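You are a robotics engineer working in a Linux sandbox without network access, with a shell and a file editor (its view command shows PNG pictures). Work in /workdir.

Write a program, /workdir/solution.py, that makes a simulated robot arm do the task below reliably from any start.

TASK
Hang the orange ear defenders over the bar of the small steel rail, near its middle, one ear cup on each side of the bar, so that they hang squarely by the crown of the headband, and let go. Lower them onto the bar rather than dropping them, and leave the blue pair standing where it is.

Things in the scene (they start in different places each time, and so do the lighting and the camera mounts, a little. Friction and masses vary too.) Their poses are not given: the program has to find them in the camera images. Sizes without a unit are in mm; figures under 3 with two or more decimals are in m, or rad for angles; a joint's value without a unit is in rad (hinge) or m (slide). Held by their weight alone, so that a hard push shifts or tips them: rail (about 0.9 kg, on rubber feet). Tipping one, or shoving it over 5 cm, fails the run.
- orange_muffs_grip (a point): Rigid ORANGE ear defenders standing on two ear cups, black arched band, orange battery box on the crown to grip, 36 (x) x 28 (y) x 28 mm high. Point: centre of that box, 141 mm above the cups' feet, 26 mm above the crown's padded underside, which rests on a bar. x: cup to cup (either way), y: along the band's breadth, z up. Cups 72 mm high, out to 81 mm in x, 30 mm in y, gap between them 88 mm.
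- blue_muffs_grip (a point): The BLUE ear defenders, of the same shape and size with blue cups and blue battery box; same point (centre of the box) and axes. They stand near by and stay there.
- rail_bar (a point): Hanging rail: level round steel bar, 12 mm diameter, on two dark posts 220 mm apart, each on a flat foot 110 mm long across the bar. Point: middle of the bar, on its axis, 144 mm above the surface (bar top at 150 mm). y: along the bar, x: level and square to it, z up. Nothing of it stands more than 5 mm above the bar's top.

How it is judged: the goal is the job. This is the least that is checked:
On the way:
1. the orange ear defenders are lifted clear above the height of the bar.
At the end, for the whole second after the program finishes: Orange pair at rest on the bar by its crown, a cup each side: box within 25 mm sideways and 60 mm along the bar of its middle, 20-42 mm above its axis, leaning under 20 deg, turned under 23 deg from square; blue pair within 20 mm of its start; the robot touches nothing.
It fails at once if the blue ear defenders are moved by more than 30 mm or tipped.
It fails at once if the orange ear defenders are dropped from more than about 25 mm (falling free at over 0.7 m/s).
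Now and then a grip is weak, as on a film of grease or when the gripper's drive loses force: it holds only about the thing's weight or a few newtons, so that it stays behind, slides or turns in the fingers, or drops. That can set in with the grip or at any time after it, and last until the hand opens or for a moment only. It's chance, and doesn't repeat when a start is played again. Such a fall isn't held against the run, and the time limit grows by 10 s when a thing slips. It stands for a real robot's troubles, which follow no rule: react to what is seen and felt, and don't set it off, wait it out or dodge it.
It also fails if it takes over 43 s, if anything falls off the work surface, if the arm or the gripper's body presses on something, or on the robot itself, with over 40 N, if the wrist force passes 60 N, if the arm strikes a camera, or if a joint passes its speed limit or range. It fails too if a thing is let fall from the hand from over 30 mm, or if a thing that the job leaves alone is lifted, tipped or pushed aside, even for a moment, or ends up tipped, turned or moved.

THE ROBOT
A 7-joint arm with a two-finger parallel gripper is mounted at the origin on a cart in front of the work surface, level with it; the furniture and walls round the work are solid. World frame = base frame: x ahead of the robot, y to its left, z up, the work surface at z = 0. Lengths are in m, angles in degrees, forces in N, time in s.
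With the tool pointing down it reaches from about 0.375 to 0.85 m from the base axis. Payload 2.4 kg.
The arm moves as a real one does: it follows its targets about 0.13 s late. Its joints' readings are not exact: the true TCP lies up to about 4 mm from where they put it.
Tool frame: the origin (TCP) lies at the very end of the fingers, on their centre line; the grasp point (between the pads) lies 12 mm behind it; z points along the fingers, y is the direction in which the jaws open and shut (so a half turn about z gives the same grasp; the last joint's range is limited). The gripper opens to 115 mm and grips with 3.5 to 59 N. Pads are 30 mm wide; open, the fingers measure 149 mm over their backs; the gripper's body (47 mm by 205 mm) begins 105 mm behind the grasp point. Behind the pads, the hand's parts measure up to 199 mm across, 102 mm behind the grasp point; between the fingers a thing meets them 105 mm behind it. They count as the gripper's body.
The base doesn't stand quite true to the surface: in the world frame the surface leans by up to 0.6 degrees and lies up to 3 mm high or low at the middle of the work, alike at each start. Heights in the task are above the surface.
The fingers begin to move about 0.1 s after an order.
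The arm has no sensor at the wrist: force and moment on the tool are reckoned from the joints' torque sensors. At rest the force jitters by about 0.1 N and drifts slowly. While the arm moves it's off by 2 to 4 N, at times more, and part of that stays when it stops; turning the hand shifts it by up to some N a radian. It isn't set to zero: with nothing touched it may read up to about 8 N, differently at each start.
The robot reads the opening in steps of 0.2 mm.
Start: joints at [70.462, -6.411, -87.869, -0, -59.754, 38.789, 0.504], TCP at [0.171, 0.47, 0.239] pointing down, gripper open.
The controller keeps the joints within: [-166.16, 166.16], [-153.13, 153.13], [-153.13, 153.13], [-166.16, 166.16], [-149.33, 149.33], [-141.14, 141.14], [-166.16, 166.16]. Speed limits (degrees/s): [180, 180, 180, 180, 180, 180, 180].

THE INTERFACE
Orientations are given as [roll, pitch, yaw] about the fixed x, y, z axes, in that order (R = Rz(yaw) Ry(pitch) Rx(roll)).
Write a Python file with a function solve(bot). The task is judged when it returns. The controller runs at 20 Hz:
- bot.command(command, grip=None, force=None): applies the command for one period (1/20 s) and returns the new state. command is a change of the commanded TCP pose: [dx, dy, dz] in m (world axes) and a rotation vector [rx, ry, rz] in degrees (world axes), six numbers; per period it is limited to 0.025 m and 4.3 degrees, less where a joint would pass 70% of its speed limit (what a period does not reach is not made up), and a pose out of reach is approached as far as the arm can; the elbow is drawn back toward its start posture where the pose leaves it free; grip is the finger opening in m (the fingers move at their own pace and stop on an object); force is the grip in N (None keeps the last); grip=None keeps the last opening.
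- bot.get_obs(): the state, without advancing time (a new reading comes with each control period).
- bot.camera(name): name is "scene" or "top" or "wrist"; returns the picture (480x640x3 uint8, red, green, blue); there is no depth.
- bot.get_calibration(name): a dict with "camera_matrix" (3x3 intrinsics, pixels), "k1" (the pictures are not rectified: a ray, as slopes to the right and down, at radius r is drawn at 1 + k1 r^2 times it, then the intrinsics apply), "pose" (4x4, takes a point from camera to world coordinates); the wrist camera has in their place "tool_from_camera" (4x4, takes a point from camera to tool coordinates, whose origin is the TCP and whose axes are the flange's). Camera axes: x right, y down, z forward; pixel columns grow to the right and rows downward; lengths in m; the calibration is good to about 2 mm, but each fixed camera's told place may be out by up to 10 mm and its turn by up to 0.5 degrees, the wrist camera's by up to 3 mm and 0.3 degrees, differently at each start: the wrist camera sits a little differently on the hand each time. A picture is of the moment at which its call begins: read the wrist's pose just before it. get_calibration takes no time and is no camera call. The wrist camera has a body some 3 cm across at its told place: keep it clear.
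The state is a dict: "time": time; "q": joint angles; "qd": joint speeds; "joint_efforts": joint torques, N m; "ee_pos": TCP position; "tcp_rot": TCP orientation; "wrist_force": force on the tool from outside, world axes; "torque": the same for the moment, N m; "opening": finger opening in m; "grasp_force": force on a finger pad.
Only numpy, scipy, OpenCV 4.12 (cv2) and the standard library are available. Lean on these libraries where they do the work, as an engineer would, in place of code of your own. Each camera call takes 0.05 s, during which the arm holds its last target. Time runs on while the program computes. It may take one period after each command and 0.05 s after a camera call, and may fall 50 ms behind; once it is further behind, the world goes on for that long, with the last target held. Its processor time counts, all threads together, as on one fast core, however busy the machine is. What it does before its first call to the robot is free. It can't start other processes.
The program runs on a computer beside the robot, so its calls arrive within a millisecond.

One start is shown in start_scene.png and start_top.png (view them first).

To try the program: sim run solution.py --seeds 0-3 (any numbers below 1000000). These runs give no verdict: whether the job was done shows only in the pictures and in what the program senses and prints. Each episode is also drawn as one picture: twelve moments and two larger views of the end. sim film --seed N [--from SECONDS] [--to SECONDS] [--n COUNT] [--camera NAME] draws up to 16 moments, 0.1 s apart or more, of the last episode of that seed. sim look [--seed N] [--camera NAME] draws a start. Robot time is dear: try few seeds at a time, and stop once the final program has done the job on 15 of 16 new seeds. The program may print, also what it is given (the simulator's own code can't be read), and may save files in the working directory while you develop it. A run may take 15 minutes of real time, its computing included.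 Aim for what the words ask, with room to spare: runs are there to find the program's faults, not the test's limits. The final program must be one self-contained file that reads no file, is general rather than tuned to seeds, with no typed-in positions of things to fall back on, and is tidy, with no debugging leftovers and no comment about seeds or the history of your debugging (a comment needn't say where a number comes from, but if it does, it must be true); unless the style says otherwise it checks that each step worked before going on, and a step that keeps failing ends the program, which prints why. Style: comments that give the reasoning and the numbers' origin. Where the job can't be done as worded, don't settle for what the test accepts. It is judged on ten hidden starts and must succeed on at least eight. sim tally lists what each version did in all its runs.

View /workdir/start_scene.png

View /workdir/start_top.png

```bash
cd /workdir; ls -la; sim --help; sim run --help; sim look --help; sim film --help; nproc; python3 -c "import cv2,scipy,numpy;print(cv2.__version__,scipy.__version__,numpy.__version__)"
```

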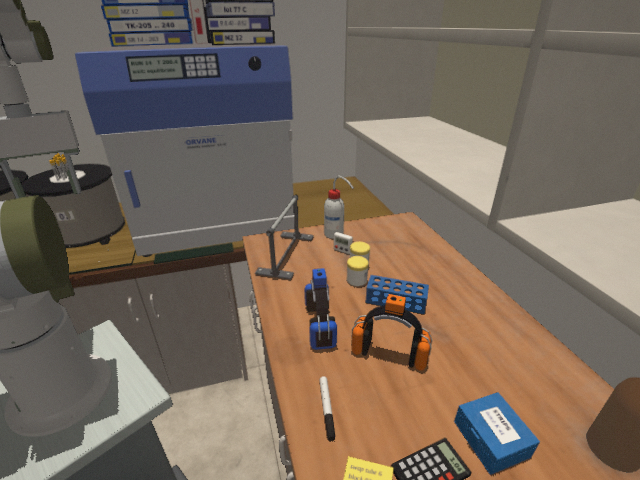

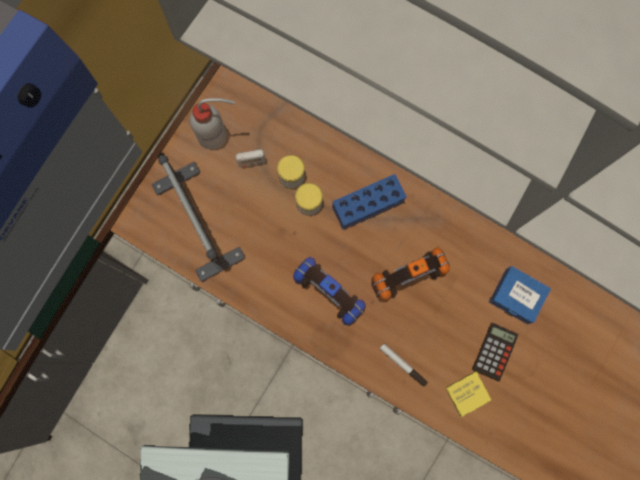

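```text
total 884
drwxr-xr-x  3 agent agent   4096 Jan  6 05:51 .
drwxr-xr-x 23 root  root    4096 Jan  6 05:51 ..
drwxr-xr-x  2 agent agent   4096 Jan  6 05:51 pics
-rw-r--r--  1 agent agent 467390 Jan  1  1970 start_scene.png
-rw-r--r--  1 agent agent 421222 Jan  1  1970 start_top.png
usage: sim [-h] {run,look,film,tally} ...

positional arguments:
  {run,look,film,tally}

options:
  -h, --help            show this help message and exit
usage: sim run [-h] [--seeds SEEDS] [--film] program

positional arguments:
  program

options:
  -h, --help     show this help message and exit
  --seeds SEEDS
  --film
usage: sim look [-h] [--seed SEED] [--camera CAMERA]

options:
  -h, --help       show this help message and exit
  --seed SEED
  --camera CAMERA
usage: sim film [-h] [--seed SEED] [--from START] [--to STOP] [--n N]
                [--camera CAMERA]

options:
  -h, --help       show this help message and exit
  --seed SEED
  --from START
  --to STOP
  --n N
  --camera CAMERA
4
4.12.0 1.16.1 2.3.5
```

```bash
cd /workdir; for s in 0 1 2 3 4 5; do sim look --seed $s --camera top; sim look --seed $s --camera scene; done; sim look --seed 0 --camera wrist; ls pics; sim tally
```

```text
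picture: /workdir/pics/look_1.png
picture: /workdir/pics/look_2.png
picture: /workdir/pics/look_3.png
picture: /workdir/pics/look_4.png
picture: /workdir/pics/look_5.png
picture: /workdir/pics/look_6.png
picture: /workdir/pics/look_7.png
picture: /workdir/pics/look_8.png
picture: /workdir/pics/look_9.png
picture: /workdir/pics/look_10.png
picture: /workdir/pics/look_11.png
picture: /workdir/pics/look_12.png
picture: /workdir/pics/look_13.png
look_1.png
look_10.png
look_11.png
look_12.png
look_13.png
look_2.png
look_3.png
look_4.png
look_5.png
look_6.png
look_7.png
look_8.png
look_9.png
no runs yet
```

```bash
cd /workdir; python3 -c "
import cv2,numpy as np
im=[cv2.imread(f'pics/look_{i}.png') for i in range(1,14)]
print([i.shape for i in im])
cv2.imwrite('m_top.png',np.vstack([np.hstack(im[0:6:2]),np.hstack(im[6:12:2])]))
cv2.imwrite('m_scene.png',np.vstack([np.hstack(im[1:6:2]),np.hstack(im[7:12:2])]))
"
```

View /workdir/m_top.png

View /workdir/m_scene.png

View /workdir/pics/look_13.png

```text
[(480, 640, 3), (480, 640, 3), (480, 640, 3), (480, 640, 3), (480, 640, 3), (480, 640, 3), (480, 640, 3), (480, 640, 3), (480, 640, 3), (480, 640, 3), (480, 640, 3), (480, 640, 3), (480, 640, 3)]
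```

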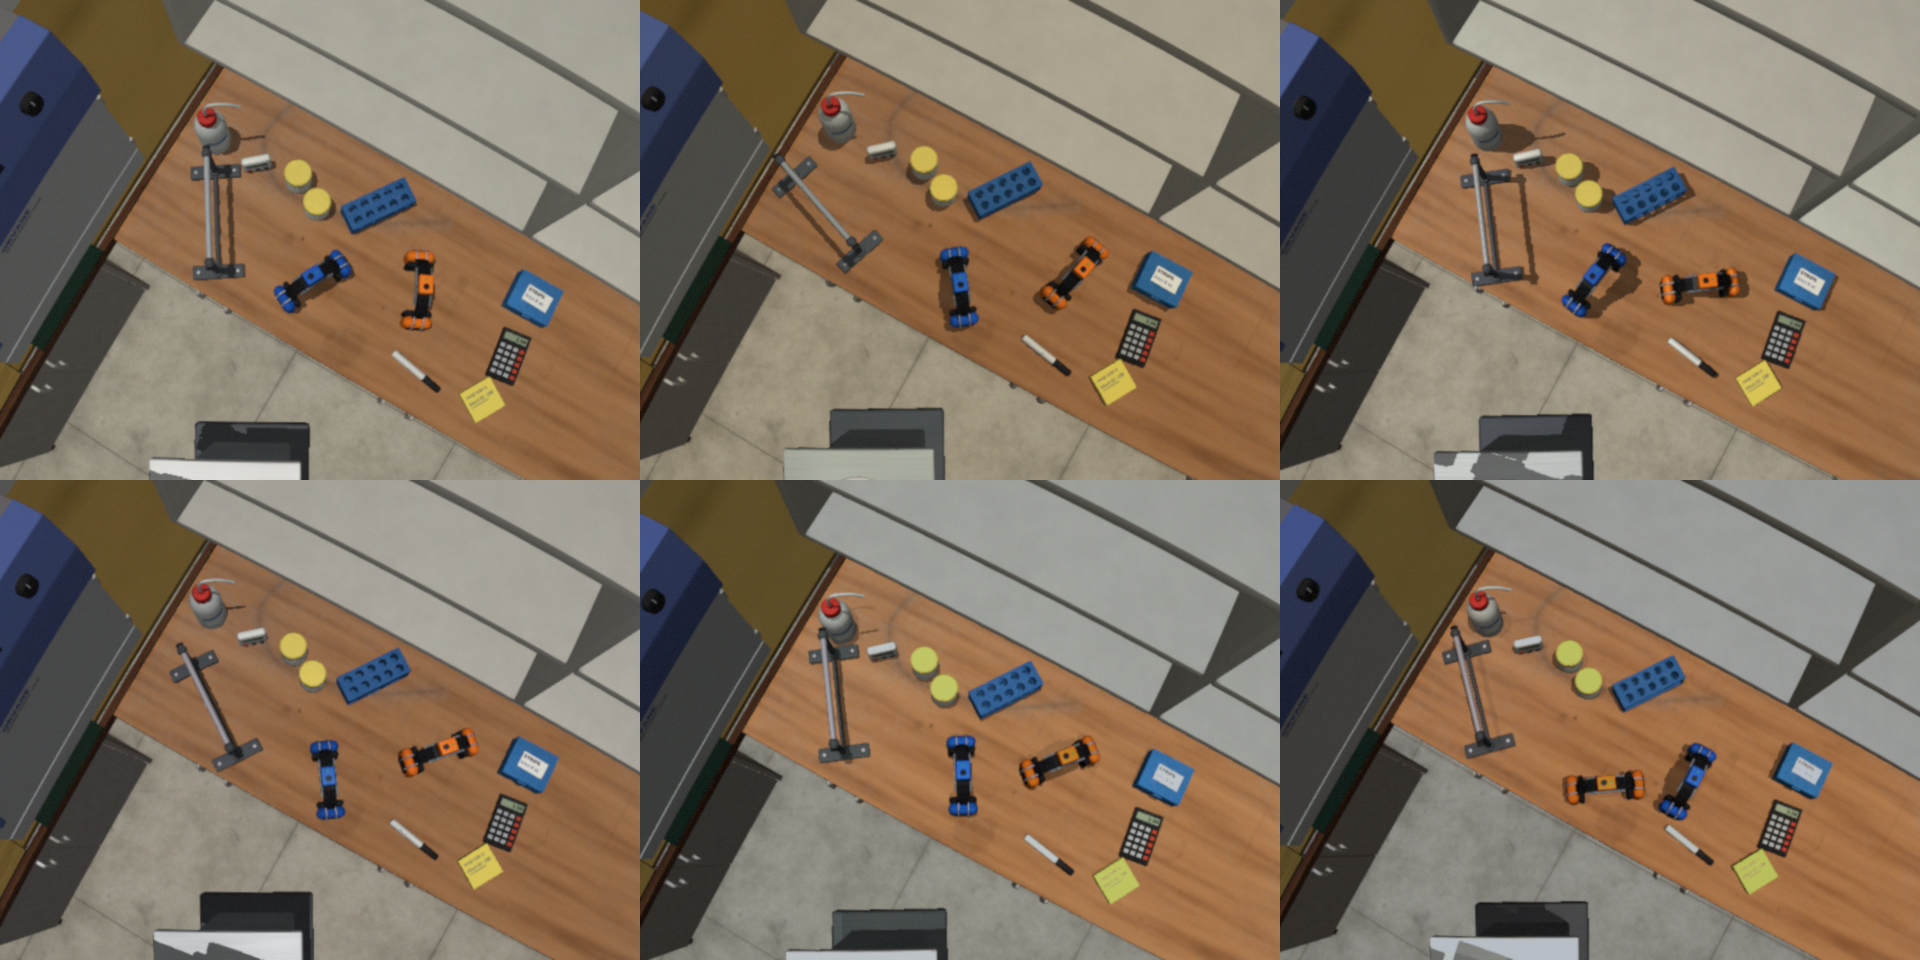

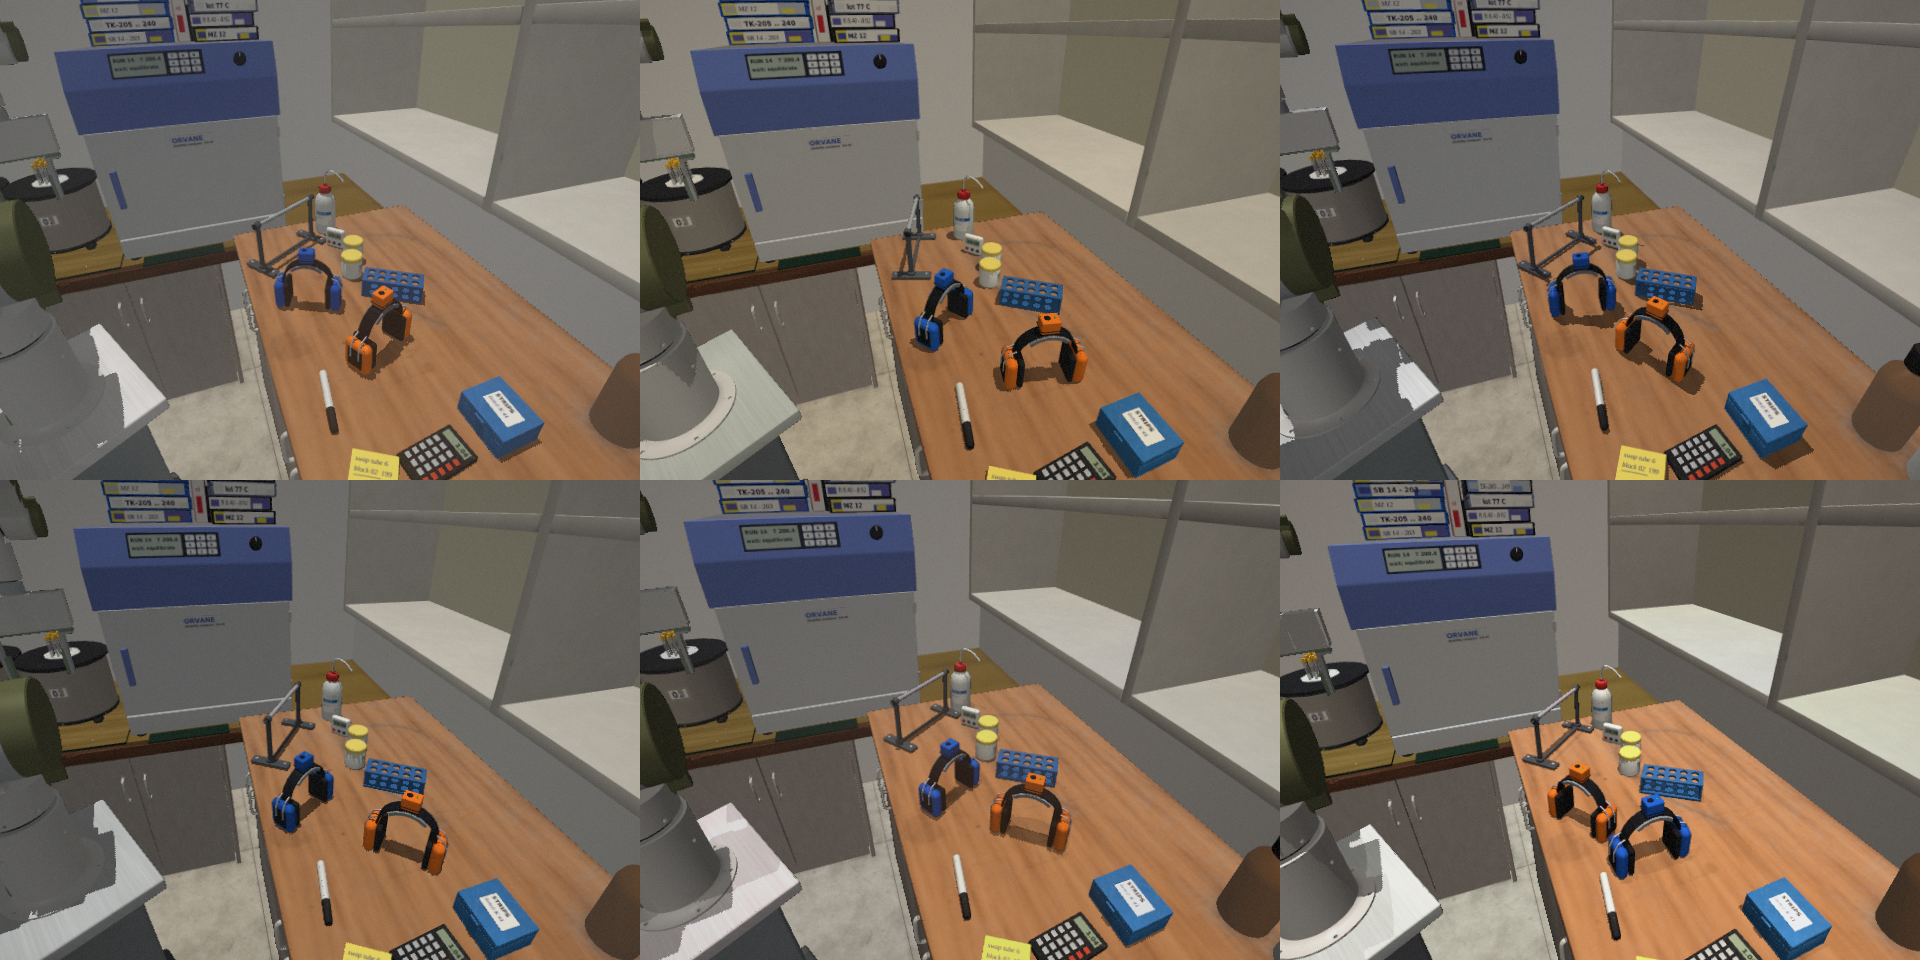

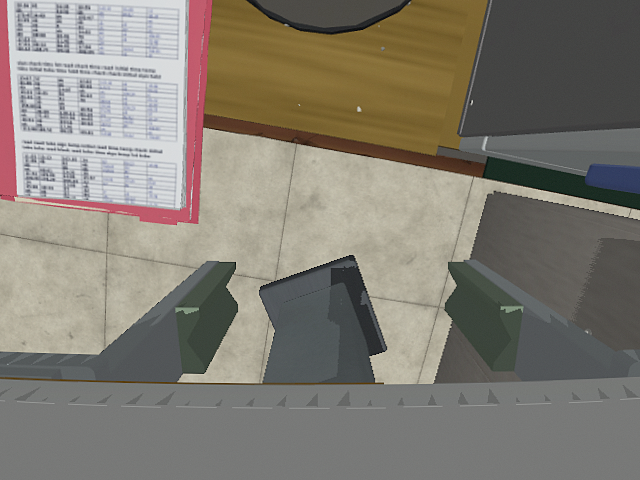

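```bash
cd /workdir; mkdir -p d; cat > probe.py <<'E'
import numpy as np, cv2, pickle, time, glob
def solve(bot):
    np.set_printoptions(precision=4,suppress=True)
    o=bot.get_obs(); print(o)
    D={'obs':o}
    for n in ('scene','top','wrist'):
        c=bot.get_calibration(n); print(n,c); D[n]=(bot.camera(n),c)
    k=len(glob.glob('/workdir/d/start_*.pkl'))
    pickle.dump(D,open(f'/workdir/d/start_{k}.pkl','wb'))
E
sim run probe.py --seeds 0; ls d; sim tally
```

```text
seed 0: ran (1.45 s)
  peaks (forces smoothed over 0.04 s; joint_speed as a share of its limit): {'wrist_N': 1.18, 'joint_speed': 0.01}
  printed:
    {'time': 0.0, 'q': array([ 70.4646,  -6.1095, -88.4797,   0.0812, -59.8932,  38.7745,
             0.5044]), 'qd': array([-0.2282,  1.1258, -1.5405,  0.1723, -0.6104,  0.3375,  0.0072]), 'joint_efforts': array([  0.1203, -36.6614,  40.5098,  -1.677 ,   1.2874,   1.5716,
             0.2179]), 'ee_pos': array([0.1687, 0.4644, 0.23  ]), 'tcp_rot': array([ 179.9286,   -1.0386, -110.0277]), 'wrist_force': array([ 2.4607,  3.5113, -5.8036]), 'torque': array([ 0.7771, -0.2009,  0.206 ]), 'grasp_force': 0.0, 'opening': 0.115344}
    scene {'camera_matrix': array([[364.0294,   0.    , 322.7711],
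           [  0.    , 364.0294, 239.7884],
           [  0.    ,   0.    ,   1.    ]]), 'k1': -0.035497946098136425, 'pose': array([[ 0.6481, -0.4073,  0.6435,  0.0234],
           [-0.7606, -0.3043,  0.5734, -0.6871],
           [-0.0378, -0.8611, -0.5071,  0.6036],
           [ 0.    ,  0.    ,  0.    ,  1.    ]])}
    top {'camera_matrix': array([[697.9026,   0.    , 309.6945],
           [  0.    , 697.9026, 243.2069],
           [  0.    ,   0.    ,   1.    ]]), 'k1': -0.22472352962943035, 'pose': array([[-0.0002, -0.9868,  0.1622,  0.3741],
           [-1.    ,  0.0003,  0.0007, -0.1776],
           [-0.0007, -0.1622, -0.9867,  1.4784],
           [ 0.    ,  0.    ,  0.    ,  1.    ]])}
    wrist {'camera_matrix': array([[369.6592,   0.    , 323.2328],
           [  0.    , 369.6592, 238.4101],
           [  0.    ,   0.    ,   1.    ]]), 'k1': -0.05699427989421306, 'tool_from_camera': array([[ 0.0013,  0.9752,  0.2213, -0.0676],
           [-1.    ,  0.0011,  0.0008,  0.0089],
           [ 0.0005, -0.2213,  0.9752, -0.1918],
           [ 0.    ,  0.    ,  0.    ,  1.    ]])}
1 run
start_0.pkl
version 1, probe.py: 1 runs, on seeds 0; peak wrist force 1 N, highest fall 0 mm, largest shift of a thing to be left alone 0 mm
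The program as it stands hasn't run.
```

```bash
cd /workdir; cat > u.py <<'E'
import numpy as np, cv2, pickle
from scipy.spatial.transform import Rotation as Rot
np.set_printoptions(precision=4,suppress=True,linewidth=160)
def ray(c,T,uv):
    p=cv2.undistortPoints(np.array([[uv]],float),c['camera_matrix'],np.array([c['k1'],0,0,0]))[0,0]
    d=T[:3,:3]@np.r_[p,1]; return T[:3,3],d/np.linalg.norm(d)
def tri(*rays):
    A=sum(np.eye(3)-np.outer(d,d) for o,d in rays); b=sum((np.eye(3)-np.outer(d,d))@o for o,d in rays)
    p=np.linalg.solve(A,b); return p,[round(float(np.linalg.norm(np.cross(p-o,d))),4) for o,d in rays]
def onz(r,z): o,d=r; return o+d*(z-o[2])/d[2]
E
python3 -c "
from u import *
D=pickle.load(open('d/start_0.pkl','rb'))
cv2.imwrite('a.png',np.hstack([cv2.resize(D[n][0][...,::-1],None,fx=1.5,fy=1.5) for n in ('top','scene')]))
t=lambda uv:ray(D['top'][1],D['top'][1]['pose'],uv); s=lambda uv:ray(D['scene'][1],D['scene'][1]['pose'],uv)
for n,a,b in [('shelf corner',(184,44),(334,117)),('oven knob',(32,104),(239,58)),('oven blue low corner',(104,100),(279,114)),('bottle cap',(206,117),(325,186)),('orange',(426,286),(382,292)),('blue',(312,274),(306,252)),('bench corner',(116,240),(235,236)),('bench back',(222,66),(402,206)),('shelf post',(523,235),(490,205)),('oven bot',(143,155),(283,220)),('jar',(317,202),(351,257))]:
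    print(n,tri(t(a),s(b)))
for uv in [(116,240),(530,478),(640,300),(0,345),(140,150)]: print(uv,onz(t(uv),0))
for uv in [(122,258),(283,225)]: print(uv,onz(s(uv),0))
"
```

View /workdir/a.png

```text
shelf corner (array([0.9131, 0.0412, 0.3623]), [0.0028, 0.0028])
oven knob (array([0.7379, 0.2364, 0.5387]), [0.0008, 0.0008])
oven blue low corner (array([0.8064, 0.1726, 0.377 ]), [0.0037, 0.0037])
bottle cap (array([0.8476, 0.0296, 0.1604]), [0.0014, 0.0014])
orange (array([ 0.5093, -0.4004,  0.1547]), [0.0011, 0.0011])
blue (array([ 0.5321, -0.1807,  0.1511]), [0.0006, 0.0006])
bench corner (array([0.6246, 0.2455, 0.0043]), [0.001, 0.001])
bench back (array([ 1.0619, -0.0468,  0.0239]), [0.0803, 0.0803])
shelf post (array([ 0.5758, -0.5402,  0.3522]), [0.0063, 0.0063])
oven bot (array([0.8122, 0.1979, 0.0021]), [0.005, 0.005])
jar (array([ 0.6942, -0.1911,  0.0566]), [0.0011, 0.0011])
(116, 240) [0.6244 0.2473 0.    ]
(530, 478) [ 0.1073 -0.6484  0.    ]
(640, 300) [ 0.4876 -0.9188  0.    ]
(0, 345) [0.3888 0.5098 0.    ]
(140, 150) [0.8286 0.2029 0.    ]
(122, 258) [0.3214 0.4325 0.    ]
(283, 225) [0.7835 0.1758 0.    ]
```

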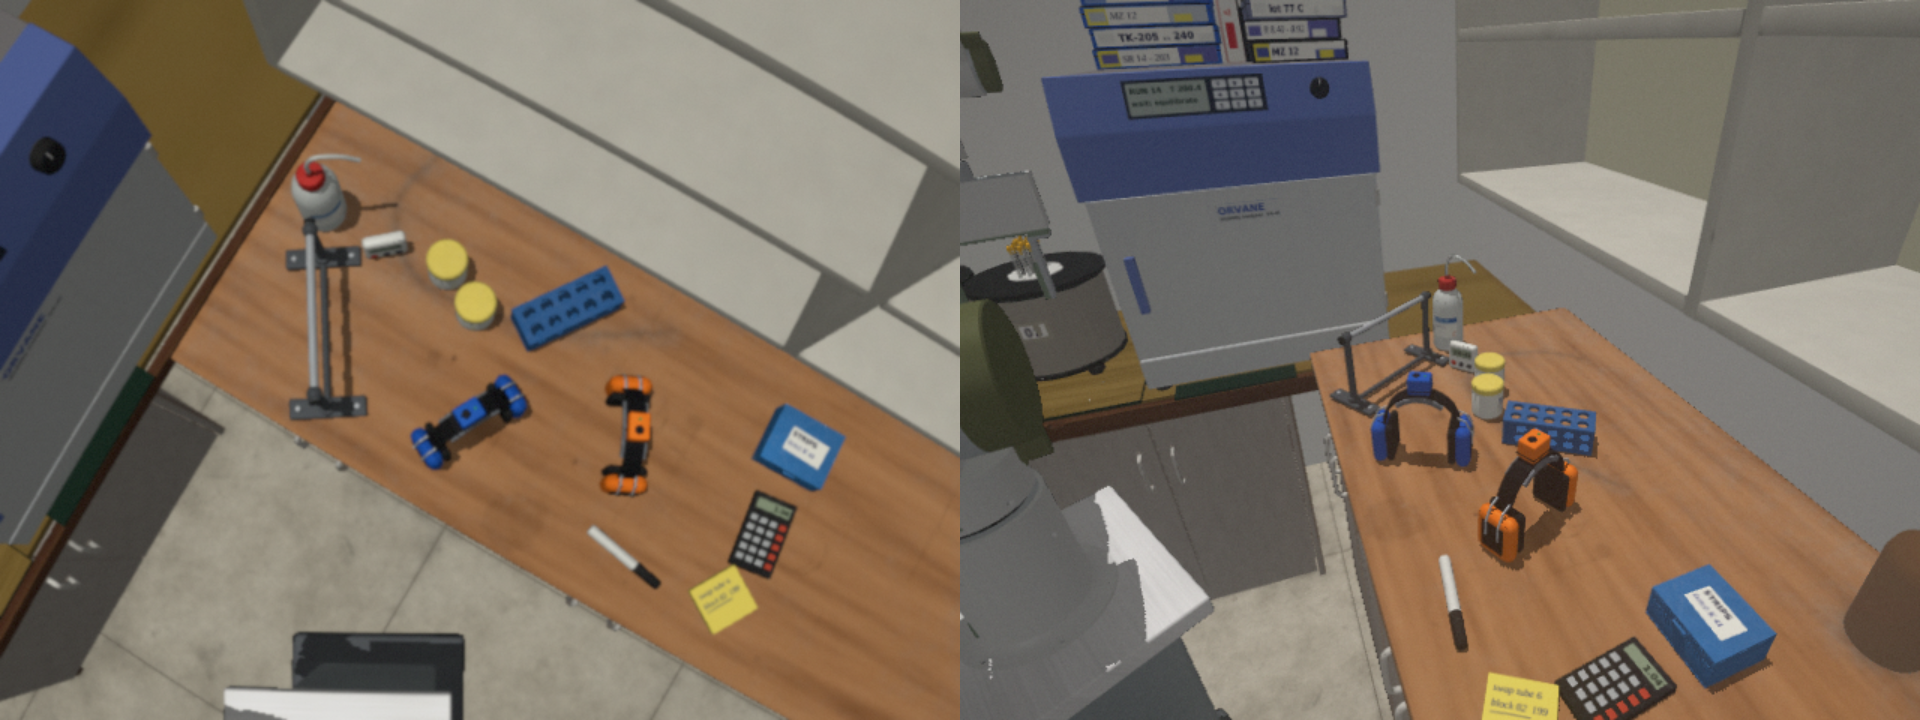

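```bash
cd /workdir; mkdir -p looks; for s in $(seq 0 39); do f=$(sim look --seed $s --camera top | awk '{print $2}'); cp $f looks/top_$s.png; done
cat > spread.py <<'E'
from u import *
D=pickle.load(open('d/start_0.pkl','rb')); ref=D['top'][0][...,::-1]; c=D['top'][1]
sift=cv2.SIFT_create(contrastThreshold=0.01); k0,d0=sift.detectAndCompute(ref,None)
ims=[]
for s in range(40):
    im=cv2.imread(f'looks/top_{s}.png'); k,d=sift.detectAndCompute(im,None)
    m=[a for a,b in cv2.BFMatcher().knnMatch(d,d0,k=2) if a.distance<0.75*b.distance]
    H,inl=cv2.estimateAffinePartial2D(np.float32([k[a.queryIdx].pt for a in m]),np.float32([k0[a.trainIdx].pt for a in m]),ransacReprojThreshold=3)
    w=cv2.warpAffine(im,H,(640,480),borderMode=cv2.BORDER_REPLICATE); cv2.imwrite(f'looks/al_{s}.png',w); ims.append(w[110:370,120:510])
cv2.imwrite('a.png',np.vstack([np.hstack(ims[i*5:i*5+5]) for i in range(8)]))
E
python3 spread.py
```

View /workdir/a.png

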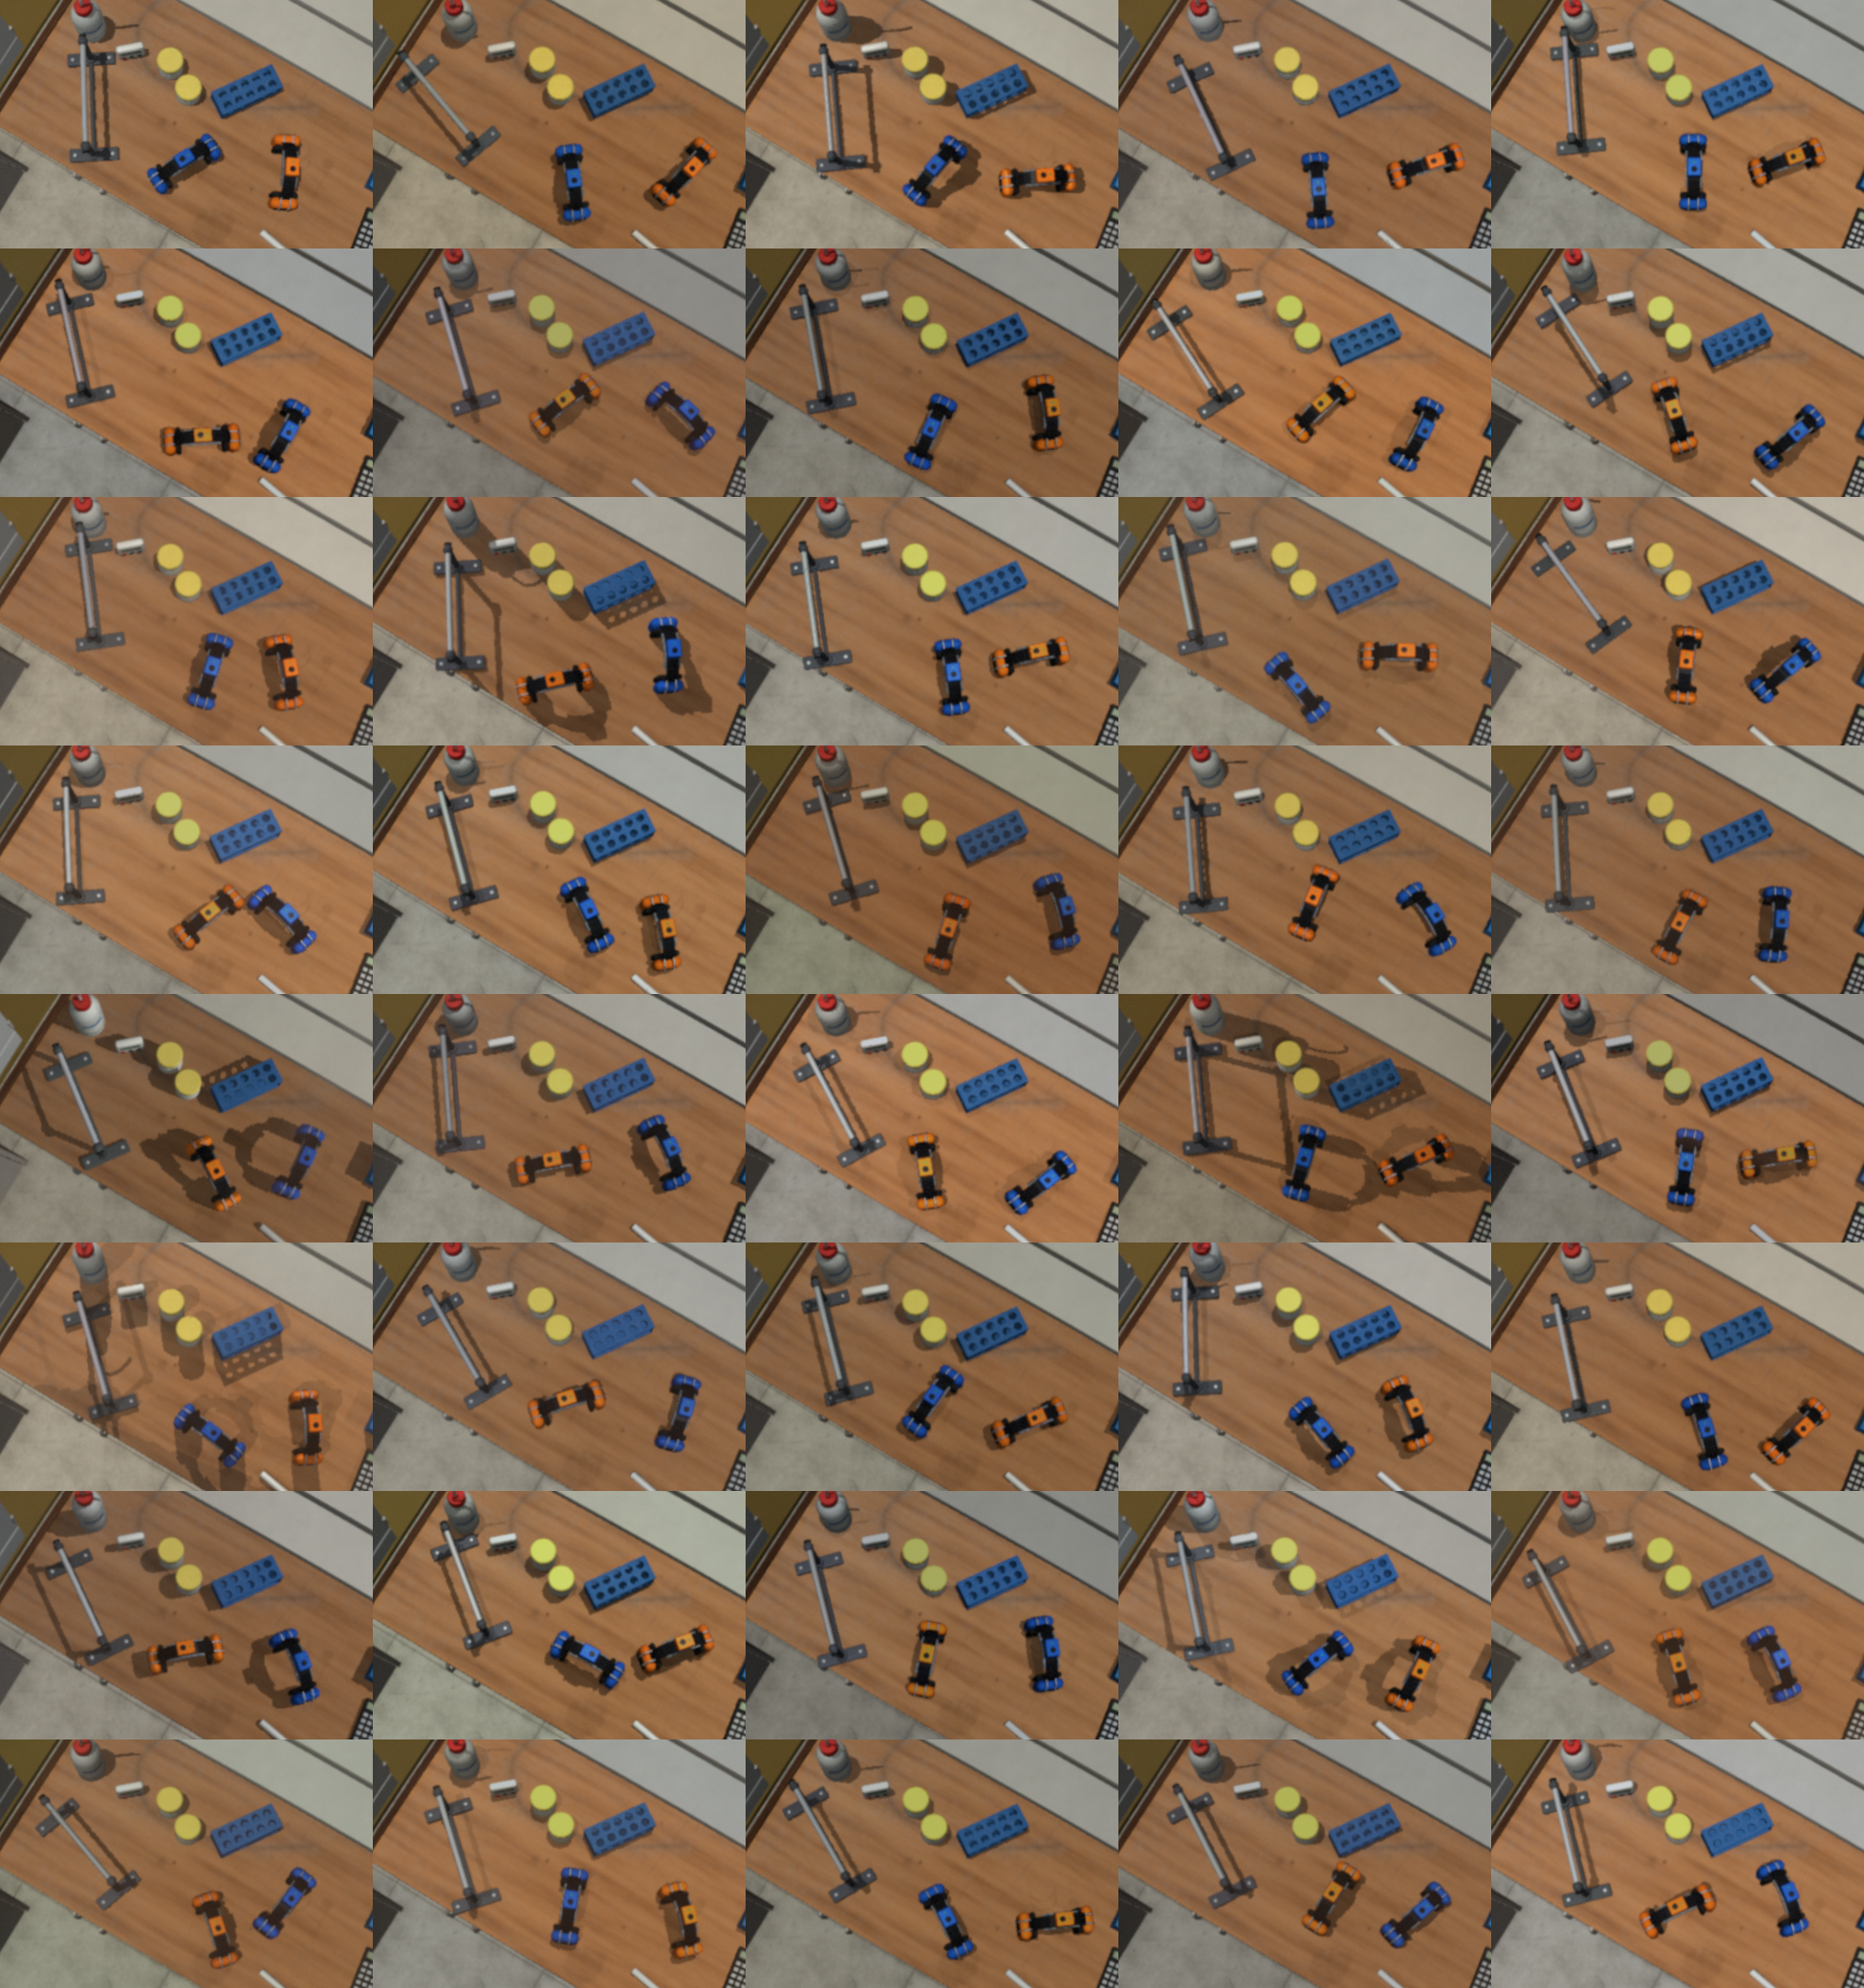

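```bash
cd /workdir; python3 -c "
from u import *
D=pickle.load(open('d/start_0.pkl','rb'))
def crop(n,x,y,w=160,h=120): return cv2.resize(D[n][0][y:y+h,x:x+w,::-1],None,fx=4,fy=4,interpolation=cv2.INTER_CUBIC)
cv2.imwrite('a.png',np.vstack([np.hstack([crop('top',140,0),crop('top',470,160),crop('scene',40,160)]),np.hstack([crop('scene',300,70),crop('scene',440,150),crop('wrist',420,70)])]))
"
```

View /workdir/a.png

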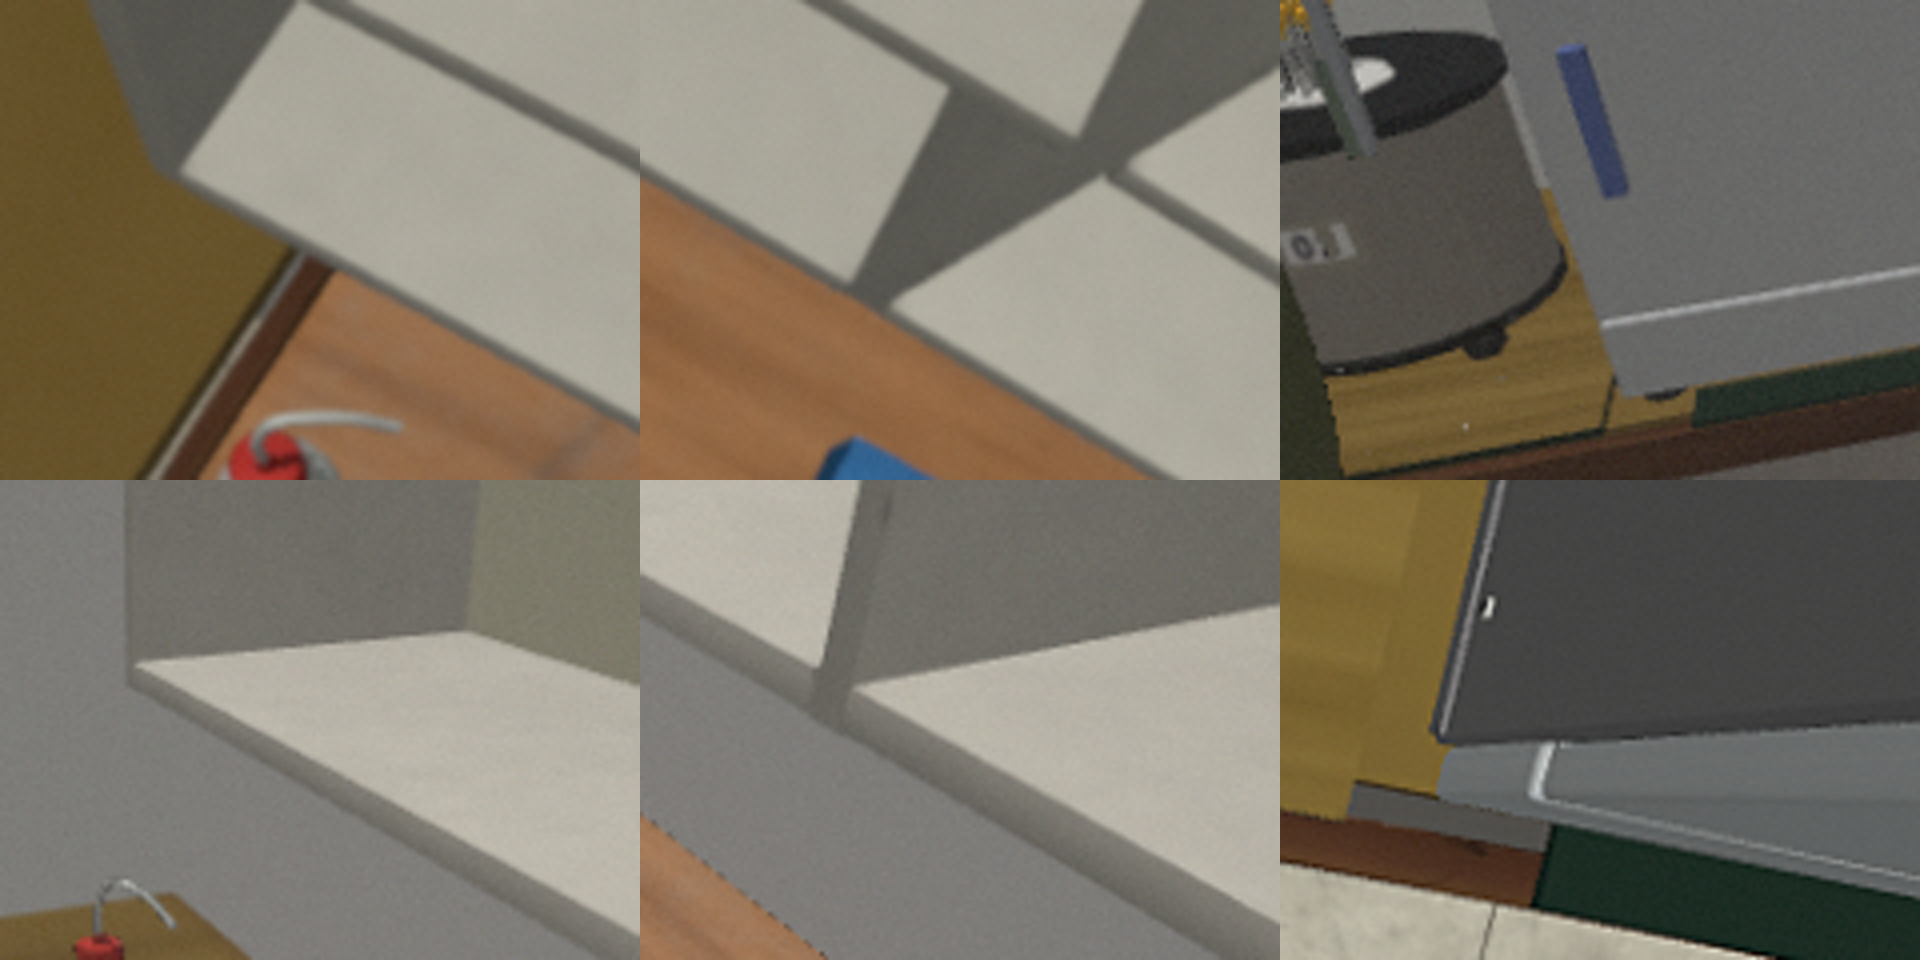

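```bash
cd /workdir; python3 -c "
from u import *
D=pickle.load(open('d/start_0.pkl','rb'))
o=D['obs'];T=np.eye(4);T[:3,:3]=Rot.from_euler('xyz',o['tcp_rot'],degrees=True).as_matrix();T[:3,3]=o['ee_pos']
t=lambda uv:ray(D['top'][1],D['top'][1]['pose'],uv); s=lambda uv:ray(D['scene'][1],D['scene'][1]['pose'],uv); w=lambda uv:ray(D['wrist'][1],T@D['wrist'][1]['tool_from_camera'],uv)
print(tri(t((140+178/4,175/4)),s((300+134/4,70+186/4))))
print(tri(t((470+208/4,160+286/4)),s((440+180/4,150+190/4))))
print(tri(t((470+248/4,160+306/4)),s((440+212/4,150+209/4))))
print(tri(w((420+255/4,70+314/4)),s((40+322/4,160+325/4))))
for s_ in range(40): pass
"
```

```text
(array([0.9118, 0.0407, 0.3643]), [0.0017, 0.0017])
(array([ 0.5786, -0.5326,  0.3627]), [0.0034, 0.0034])
(array([ 0.5698, -0.5489,  0.3624]), [0.0025, 0.0025])
(array([0.3437, 0.4772, 0.0325]), [0.0033, 0.0033])
```

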